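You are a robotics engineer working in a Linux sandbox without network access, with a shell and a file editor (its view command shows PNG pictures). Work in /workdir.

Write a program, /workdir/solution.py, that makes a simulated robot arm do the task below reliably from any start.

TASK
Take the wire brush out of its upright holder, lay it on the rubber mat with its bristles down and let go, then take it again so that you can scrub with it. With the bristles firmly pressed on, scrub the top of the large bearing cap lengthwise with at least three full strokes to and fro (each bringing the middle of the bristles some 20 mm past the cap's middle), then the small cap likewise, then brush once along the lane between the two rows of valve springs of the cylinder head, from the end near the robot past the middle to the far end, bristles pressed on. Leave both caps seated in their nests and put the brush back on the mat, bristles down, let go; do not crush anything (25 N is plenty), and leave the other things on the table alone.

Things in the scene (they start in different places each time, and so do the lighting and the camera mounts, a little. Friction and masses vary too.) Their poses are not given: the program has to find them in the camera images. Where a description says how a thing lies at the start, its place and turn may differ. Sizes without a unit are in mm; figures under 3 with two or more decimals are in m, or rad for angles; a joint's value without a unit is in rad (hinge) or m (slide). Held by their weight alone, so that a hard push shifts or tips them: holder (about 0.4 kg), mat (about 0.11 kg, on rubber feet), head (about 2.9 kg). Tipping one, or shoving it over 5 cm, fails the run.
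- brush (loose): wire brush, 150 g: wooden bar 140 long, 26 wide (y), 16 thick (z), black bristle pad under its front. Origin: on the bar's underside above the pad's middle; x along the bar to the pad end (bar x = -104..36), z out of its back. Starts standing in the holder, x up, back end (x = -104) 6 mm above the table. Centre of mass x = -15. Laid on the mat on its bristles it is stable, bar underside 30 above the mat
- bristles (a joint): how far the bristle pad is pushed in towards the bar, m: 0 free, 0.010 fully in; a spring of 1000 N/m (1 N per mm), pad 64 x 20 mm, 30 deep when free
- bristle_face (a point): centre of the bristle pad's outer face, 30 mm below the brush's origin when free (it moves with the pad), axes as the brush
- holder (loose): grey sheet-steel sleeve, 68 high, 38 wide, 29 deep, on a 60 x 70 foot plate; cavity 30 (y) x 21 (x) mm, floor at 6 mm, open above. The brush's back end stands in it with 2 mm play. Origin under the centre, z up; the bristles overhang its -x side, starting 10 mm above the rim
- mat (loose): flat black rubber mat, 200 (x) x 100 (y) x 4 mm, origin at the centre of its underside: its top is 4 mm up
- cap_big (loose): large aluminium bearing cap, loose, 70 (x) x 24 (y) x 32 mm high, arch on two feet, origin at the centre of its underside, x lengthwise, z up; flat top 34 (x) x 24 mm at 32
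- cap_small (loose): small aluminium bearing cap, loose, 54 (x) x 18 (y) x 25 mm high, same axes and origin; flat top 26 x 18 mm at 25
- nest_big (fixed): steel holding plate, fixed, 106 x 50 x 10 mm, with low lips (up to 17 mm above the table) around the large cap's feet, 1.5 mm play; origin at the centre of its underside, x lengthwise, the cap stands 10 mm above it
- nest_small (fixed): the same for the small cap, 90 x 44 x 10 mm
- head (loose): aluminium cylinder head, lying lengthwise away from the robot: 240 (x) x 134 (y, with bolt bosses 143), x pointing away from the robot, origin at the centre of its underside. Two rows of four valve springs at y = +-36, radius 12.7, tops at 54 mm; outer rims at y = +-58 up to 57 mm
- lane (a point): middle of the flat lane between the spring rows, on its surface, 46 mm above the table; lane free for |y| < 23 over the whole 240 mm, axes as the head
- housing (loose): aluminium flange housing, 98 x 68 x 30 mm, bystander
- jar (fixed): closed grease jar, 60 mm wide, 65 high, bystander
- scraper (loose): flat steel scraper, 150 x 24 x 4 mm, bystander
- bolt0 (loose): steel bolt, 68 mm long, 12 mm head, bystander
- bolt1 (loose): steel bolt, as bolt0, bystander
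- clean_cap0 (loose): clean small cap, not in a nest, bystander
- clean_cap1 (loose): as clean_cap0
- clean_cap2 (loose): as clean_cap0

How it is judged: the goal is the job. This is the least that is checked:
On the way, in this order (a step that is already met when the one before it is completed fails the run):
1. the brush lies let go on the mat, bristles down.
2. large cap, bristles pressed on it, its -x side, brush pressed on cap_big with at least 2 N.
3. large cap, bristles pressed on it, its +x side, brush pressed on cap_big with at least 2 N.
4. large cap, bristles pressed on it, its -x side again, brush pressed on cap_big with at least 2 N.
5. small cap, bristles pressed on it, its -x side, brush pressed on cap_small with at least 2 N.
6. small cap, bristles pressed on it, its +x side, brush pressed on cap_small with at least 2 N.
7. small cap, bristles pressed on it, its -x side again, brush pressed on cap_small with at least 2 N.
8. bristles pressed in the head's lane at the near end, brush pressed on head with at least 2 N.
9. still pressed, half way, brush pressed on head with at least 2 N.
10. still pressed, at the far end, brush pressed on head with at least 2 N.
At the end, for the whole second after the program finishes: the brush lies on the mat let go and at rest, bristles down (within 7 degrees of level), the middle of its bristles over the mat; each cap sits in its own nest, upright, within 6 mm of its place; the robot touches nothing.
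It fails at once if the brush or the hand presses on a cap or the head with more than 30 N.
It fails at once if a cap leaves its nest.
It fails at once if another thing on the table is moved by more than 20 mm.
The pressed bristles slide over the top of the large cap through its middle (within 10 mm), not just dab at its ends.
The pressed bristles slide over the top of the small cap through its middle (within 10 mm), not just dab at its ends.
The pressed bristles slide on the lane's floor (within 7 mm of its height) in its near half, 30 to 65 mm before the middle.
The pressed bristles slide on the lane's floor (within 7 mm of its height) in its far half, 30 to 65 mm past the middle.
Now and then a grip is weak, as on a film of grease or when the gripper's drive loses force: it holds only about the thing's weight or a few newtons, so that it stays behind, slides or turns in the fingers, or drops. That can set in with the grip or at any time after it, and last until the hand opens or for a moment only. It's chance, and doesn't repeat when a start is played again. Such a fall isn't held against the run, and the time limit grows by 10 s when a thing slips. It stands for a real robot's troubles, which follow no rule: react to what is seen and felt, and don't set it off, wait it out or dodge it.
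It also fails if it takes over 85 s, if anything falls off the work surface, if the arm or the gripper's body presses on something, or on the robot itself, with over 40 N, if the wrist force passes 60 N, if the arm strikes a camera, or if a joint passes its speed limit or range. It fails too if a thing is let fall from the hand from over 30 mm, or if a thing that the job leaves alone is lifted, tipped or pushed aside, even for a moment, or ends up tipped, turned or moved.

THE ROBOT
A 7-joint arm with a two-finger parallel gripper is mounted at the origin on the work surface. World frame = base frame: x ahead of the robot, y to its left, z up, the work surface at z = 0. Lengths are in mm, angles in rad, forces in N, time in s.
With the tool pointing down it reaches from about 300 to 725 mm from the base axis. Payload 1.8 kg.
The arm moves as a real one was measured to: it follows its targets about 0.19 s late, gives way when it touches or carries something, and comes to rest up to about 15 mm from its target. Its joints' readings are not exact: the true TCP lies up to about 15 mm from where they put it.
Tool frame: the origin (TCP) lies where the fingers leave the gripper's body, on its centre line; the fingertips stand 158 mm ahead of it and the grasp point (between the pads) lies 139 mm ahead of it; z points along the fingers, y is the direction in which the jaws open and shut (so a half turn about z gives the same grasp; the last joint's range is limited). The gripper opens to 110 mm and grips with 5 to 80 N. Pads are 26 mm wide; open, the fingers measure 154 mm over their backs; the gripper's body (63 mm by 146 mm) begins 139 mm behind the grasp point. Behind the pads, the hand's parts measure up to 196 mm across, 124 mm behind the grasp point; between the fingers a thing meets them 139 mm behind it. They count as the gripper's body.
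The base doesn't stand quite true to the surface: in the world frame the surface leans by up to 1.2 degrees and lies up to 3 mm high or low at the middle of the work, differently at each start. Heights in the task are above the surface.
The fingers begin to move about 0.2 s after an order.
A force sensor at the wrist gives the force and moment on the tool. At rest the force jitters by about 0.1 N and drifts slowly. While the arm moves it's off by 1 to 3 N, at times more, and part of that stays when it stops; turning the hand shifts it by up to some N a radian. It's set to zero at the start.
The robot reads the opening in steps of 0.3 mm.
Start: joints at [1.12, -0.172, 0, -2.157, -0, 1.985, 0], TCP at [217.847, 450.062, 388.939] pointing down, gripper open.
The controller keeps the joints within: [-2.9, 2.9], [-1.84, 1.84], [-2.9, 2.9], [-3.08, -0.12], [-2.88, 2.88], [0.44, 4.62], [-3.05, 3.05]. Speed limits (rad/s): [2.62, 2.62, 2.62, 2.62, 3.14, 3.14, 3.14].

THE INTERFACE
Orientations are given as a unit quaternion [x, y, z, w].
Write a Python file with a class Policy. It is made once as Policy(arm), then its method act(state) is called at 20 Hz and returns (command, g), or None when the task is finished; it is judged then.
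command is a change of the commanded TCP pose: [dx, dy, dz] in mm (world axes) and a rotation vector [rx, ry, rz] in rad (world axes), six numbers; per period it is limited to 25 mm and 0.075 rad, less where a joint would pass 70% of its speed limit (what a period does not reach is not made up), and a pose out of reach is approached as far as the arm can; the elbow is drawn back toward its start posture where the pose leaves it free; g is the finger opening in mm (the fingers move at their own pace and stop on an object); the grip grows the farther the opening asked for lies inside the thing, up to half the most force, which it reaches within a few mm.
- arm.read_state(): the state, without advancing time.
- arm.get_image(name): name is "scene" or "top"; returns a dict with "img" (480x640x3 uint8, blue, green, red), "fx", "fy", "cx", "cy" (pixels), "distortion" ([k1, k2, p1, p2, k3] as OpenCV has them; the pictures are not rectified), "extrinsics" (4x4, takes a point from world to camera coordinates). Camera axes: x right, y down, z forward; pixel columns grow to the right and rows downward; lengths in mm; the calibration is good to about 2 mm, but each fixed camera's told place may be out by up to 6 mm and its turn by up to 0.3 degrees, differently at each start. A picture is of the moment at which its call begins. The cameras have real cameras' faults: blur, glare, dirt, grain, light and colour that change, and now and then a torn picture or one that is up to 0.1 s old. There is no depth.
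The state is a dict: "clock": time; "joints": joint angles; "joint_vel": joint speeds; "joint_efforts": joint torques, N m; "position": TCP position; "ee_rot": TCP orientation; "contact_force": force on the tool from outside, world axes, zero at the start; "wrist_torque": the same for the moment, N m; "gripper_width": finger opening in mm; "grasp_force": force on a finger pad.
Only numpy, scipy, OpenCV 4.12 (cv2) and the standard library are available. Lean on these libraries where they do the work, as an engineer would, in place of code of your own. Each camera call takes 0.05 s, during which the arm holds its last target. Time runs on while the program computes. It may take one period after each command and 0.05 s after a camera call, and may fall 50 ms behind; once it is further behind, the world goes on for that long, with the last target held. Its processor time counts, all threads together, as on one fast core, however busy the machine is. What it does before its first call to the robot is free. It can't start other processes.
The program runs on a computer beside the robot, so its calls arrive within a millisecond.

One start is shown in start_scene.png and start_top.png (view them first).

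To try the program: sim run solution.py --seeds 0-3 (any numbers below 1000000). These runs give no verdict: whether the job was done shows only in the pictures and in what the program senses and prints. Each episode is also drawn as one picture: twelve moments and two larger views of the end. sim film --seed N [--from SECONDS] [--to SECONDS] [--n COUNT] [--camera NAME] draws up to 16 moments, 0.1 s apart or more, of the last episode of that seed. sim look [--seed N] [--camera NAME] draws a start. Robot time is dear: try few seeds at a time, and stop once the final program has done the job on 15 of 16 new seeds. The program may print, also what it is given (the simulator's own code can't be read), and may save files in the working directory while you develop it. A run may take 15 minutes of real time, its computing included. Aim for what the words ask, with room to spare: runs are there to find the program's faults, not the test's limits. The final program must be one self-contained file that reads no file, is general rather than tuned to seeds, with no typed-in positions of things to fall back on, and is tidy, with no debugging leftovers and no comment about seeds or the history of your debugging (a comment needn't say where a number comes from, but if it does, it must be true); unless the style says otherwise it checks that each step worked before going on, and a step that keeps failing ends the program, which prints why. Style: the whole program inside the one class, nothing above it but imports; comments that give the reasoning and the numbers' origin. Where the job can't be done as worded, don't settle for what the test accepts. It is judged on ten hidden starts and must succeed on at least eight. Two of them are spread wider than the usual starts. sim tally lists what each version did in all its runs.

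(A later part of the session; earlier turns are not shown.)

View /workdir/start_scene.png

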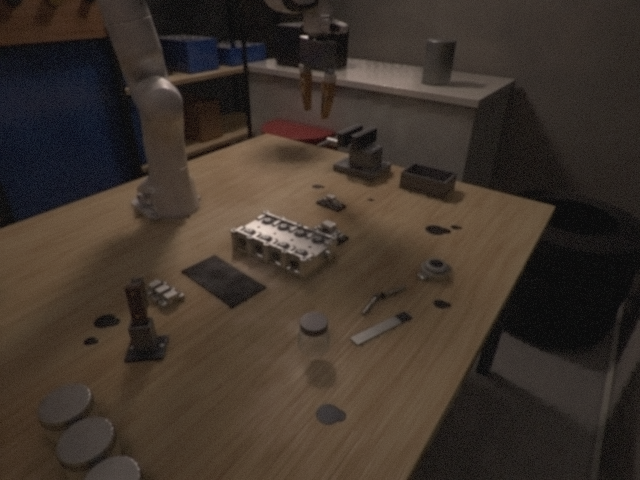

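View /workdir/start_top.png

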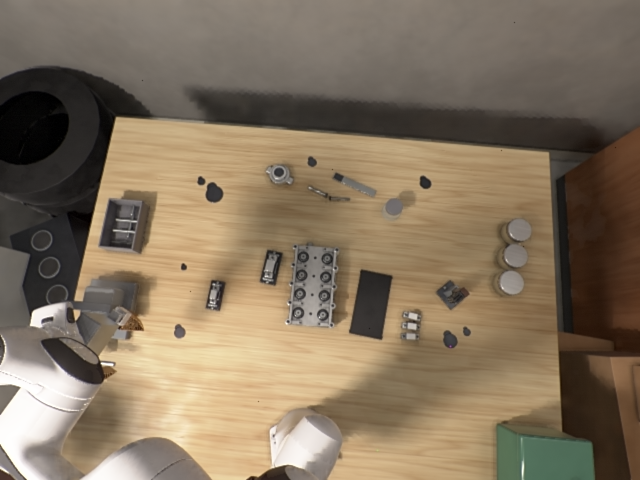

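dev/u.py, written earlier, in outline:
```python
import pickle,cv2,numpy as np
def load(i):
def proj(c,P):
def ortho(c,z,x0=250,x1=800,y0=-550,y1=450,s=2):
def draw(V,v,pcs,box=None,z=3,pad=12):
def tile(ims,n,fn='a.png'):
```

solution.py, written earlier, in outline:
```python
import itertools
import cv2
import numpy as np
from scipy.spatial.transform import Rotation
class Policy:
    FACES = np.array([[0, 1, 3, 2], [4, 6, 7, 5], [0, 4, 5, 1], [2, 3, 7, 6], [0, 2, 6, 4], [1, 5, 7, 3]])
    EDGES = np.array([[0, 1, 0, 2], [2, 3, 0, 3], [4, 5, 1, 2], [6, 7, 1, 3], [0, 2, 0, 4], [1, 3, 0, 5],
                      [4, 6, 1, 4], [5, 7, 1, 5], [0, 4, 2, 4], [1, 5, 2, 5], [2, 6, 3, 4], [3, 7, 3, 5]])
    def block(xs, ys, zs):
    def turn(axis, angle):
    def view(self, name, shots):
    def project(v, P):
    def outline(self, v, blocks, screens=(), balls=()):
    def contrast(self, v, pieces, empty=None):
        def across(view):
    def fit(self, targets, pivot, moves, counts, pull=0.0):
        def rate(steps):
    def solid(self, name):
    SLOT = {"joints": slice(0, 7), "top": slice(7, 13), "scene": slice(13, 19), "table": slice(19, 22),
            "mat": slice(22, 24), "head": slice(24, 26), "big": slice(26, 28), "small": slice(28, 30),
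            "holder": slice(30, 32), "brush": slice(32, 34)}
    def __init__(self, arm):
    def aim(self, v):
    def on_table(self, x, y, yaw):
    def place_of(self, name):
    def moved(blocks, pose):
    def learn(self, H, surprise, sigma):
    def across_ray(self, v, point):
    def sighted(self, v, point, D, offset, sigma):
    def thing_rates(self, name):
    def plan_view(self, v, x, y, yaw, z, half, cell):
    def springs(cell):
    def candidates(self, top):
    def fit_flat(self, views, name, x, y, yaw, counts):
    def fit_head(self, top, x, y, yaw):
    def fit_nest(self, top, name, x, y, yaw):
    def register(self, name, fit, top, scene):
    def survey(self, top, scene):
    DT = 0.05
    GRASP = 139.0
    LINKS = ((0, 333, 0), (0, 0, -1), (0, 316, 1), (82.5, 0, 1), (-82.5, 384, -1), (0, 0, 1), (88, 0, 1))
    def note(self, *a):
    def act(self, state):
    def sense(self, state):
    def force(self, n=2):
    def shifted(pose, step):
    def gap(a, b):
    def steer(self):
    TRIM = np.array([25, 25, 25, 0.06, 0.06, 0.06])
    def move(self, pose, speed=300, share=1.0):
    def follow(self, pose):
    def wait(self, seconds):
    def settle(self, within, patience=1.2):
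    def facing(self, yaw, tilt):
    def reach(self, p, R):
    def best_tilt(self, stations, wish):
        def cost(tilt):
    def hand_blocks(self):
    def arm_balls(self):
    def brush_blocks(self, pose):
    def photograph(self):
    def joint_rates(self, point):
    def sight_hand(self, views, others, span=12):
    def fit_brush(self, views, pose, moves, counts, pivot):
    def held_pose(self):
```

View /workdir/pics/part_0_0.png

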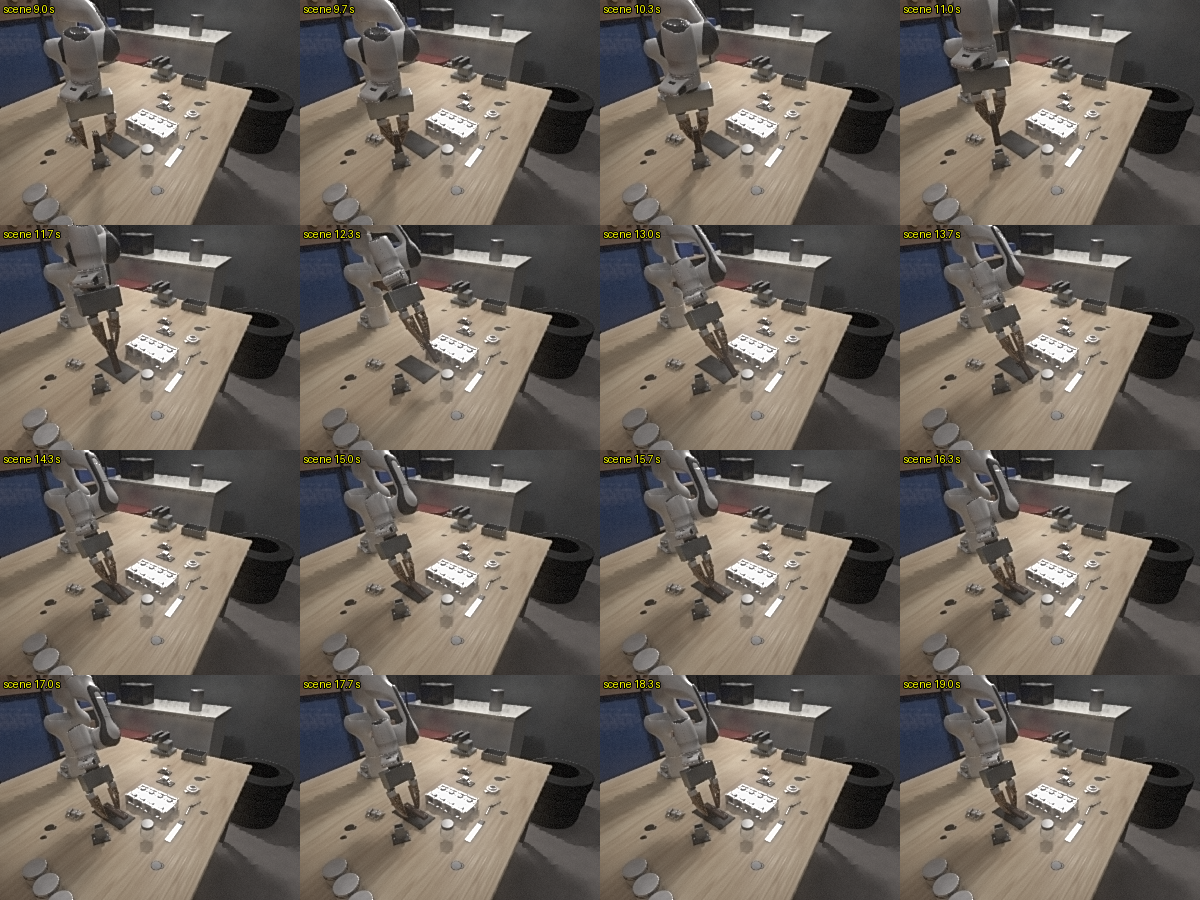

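```bash
cd /workdir/dev; cat > ident.py <<'E'
import sys;sys.path.insert(0,'/workdir')
from u import *;from solution import *
from scipy.optimize import least_squares
np.set_printoptions(precision=3,suppress=True,linewidth=200)
P=Policy(None)
def prep(log,sent):
    t=np.array([l['clock'] for l in log]);o=dict(t=t,J=[],Jt=[],Je=[],Jw=[],x=[],R=[],F=[],Jf=[])
    for l in log:
        P.x[:]=0;P.sense(l);jac=lambda p,n=7:np.vstack([np.cross(P.axes,p-P.pivots).T,P.axes.T])*(np.arange(7)<n)
        o['Jt'].append(jac(P.hand[0])*np.r_[[1e-3]*3,1,1,1][:,None]);o['J'].append(jac(l['position'])*np.r_[[1e-3]*3,1,1,1][:,None])
        o['Jf'].append(jac(P.pivots[6]+107*P.axes[6])*np.r_[[1e-3]*3,1,1,1][:,None])
        o['Je'].append(jac(P.pivots[3],4)[:3]/1e3);o['Jw'].append(jac(P.pivots[4],5)[:3]/1e3);o['x'].append(P.hand[0]);o['R'].append(P.hand[1])
    o={k:np.array(v) for k,v in o.items()}
    o['qd']=np.array([l['joint_vel'] for l in log]);o['qdd']=np.gradient(o['qd'],t,axis=0)
    o['sp']=np.array([s[0] for s in sent]);o['sr']=Rotation.from_matrix([s[1] for s in sent])
    o['F']=np.array([l['contact_force'] for l in log]);o['w']=np.array([l['gripper_width'] for l in log])
    return o
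def run(n):
    d=pickle.load(open(f'../data/r{n}.pkl','rb'));sent=[]
    for l in d['log']:
        P.x=l['x'].copy();P.sense(l);sent.append(l['sent'] if 'sent' in l else P.shifted(l['want'],l['trim']-P.misread))
    return prep(d['log'],sent)
def xi(o,d):
    t=o['t'];tt=np.clip(t-d,t[0],t[-1]);sp=np.stack([np.interp(tt,t,o['sp'][:,k]) for k in range(3)],1)
    from scipy.spatial.transform import Slerp
    return np.hstack([(sp-o['x'])/1e3,(Slerp(t,o['sr'])(tt)*Rotation.from_matrix(o['R']).inv()).as_rotvec()])
def model(o,p,key):
    Kq,Dq,f=p[0:7],p[7:14],p[14:21];kx,kr,dx,dr,me,mw,mh,arm,v0,mb=p[21:31]
    J=o[key];JT=J.transpose(0,2,1)
    K=np.diag(Kq)+JT@np.diag([kx]*3+[kr]*3)@J;D=np.diag(Dq)+JT@np.diag([dx]*3+[dr]*3)@J
    M=me*o['Je'].transpose(0,2,1)@o['Je']+mw*o['Jw'].transpose(0,2,1)@o['Jw']+mh*o['Jf'][:,:3].transpose(0,2,1)@o['Jf'][:,:3]+arm*np.eye(7)
    tau=(D@o['qd'][...,None]+M@o['qdd'][...,None])[...,0]+f*np.tanh(o['qd']/v0)+o['Jt'][:,2]*(mb*(o['w']<26))[:,None]
    return (o['Jt']@np.linalg.solve(K,tau[...,None]))[...,0]
if __name__=='__main__':
  o=run(0);W=np.r_[[1e3]*3,[300]*3]
  ok=(o['t']>5)&(o['F'][:,2]<1.2)&~((o['t']>13.3)&(o['t']<17.4))&(np.abs(o['qd']).max(1)>.03)
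  p0=np.r_[40,30,50,25,35,25,10,4,6,5,5,3,2,1,[.7]*7,750,15,37,2,4,3,2,.1,.01,1.5]
  for key in('J','Jf'):
    def res(z):
        p=p0*np.exp(z[:31]);r=((xi(o,z[31]*.1)-model(o,p,key))*W-z[32:38])[ok]
        return np.r_[r.ravel(),z[:31]*6]
    z=np.r_[np.zeros(31),.5,np.zeros(6)];print('raw',(xi(o,.17)*W)[ok].std(0),res(z)[:-31].reshape(-1,6).std(0))
    r=least_squares(res,z,loss='soft_l1',f_scale=2);p=p0*np.exp(r.x[:31])
    print(key,r.fun[:-31].reshape(-1,6).std(0));print(p[:7],p[7:14],p[14:21],p[21:],r.x[31:],sep='\n')
E
OMP_NUM_THREADS=1 python3 ident.py
```

```text
raw [9.464 7.941 7.723 3.961 8.088 3.835] [ 8.995 13.162  9.017  2.707  7.01   4.107]
J [1.749 1.746 2.156 1.591 5.756 1.68 ]
[102.347  58.753  22.096  17.083  17.537  68.904   8.122]
[ 2.315 11.034  3.669  6.86   1.409  8.382  0.859]
[3.282 1.686 0.3   0.823 0.604 1.624 0.449]
[472.81   16.572  33.196   1.629   9.811   1.783   4.062   0.015   0.006   2.523]
[ 1.341 -0.996  0.29   6.083 -0.014 10.839  1.224]
raw [9.464 7.941 7.723 3.961 8.088 3.835] [ 8.725 13.085  9.333  2.825  7.084  4.164]
Jf [1.667 1.785 2.069 1.536 5.738 1.663]
[75.739 35.747 16.039 25.57  16.836 26.086 10.133]
[2.311 7.921 2.901 7.763 1.181 2.828 1.029]
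[2.721 1.329 0.265 0.799 0.606 0.661 0.581]
[463.289  21.964  32.627   2.244   7.589   0.701   4.149   0.012   0.006   2.136]
[ 1.348 -0.999  0.114  6.106 -0.105 10.917  1.149]
```

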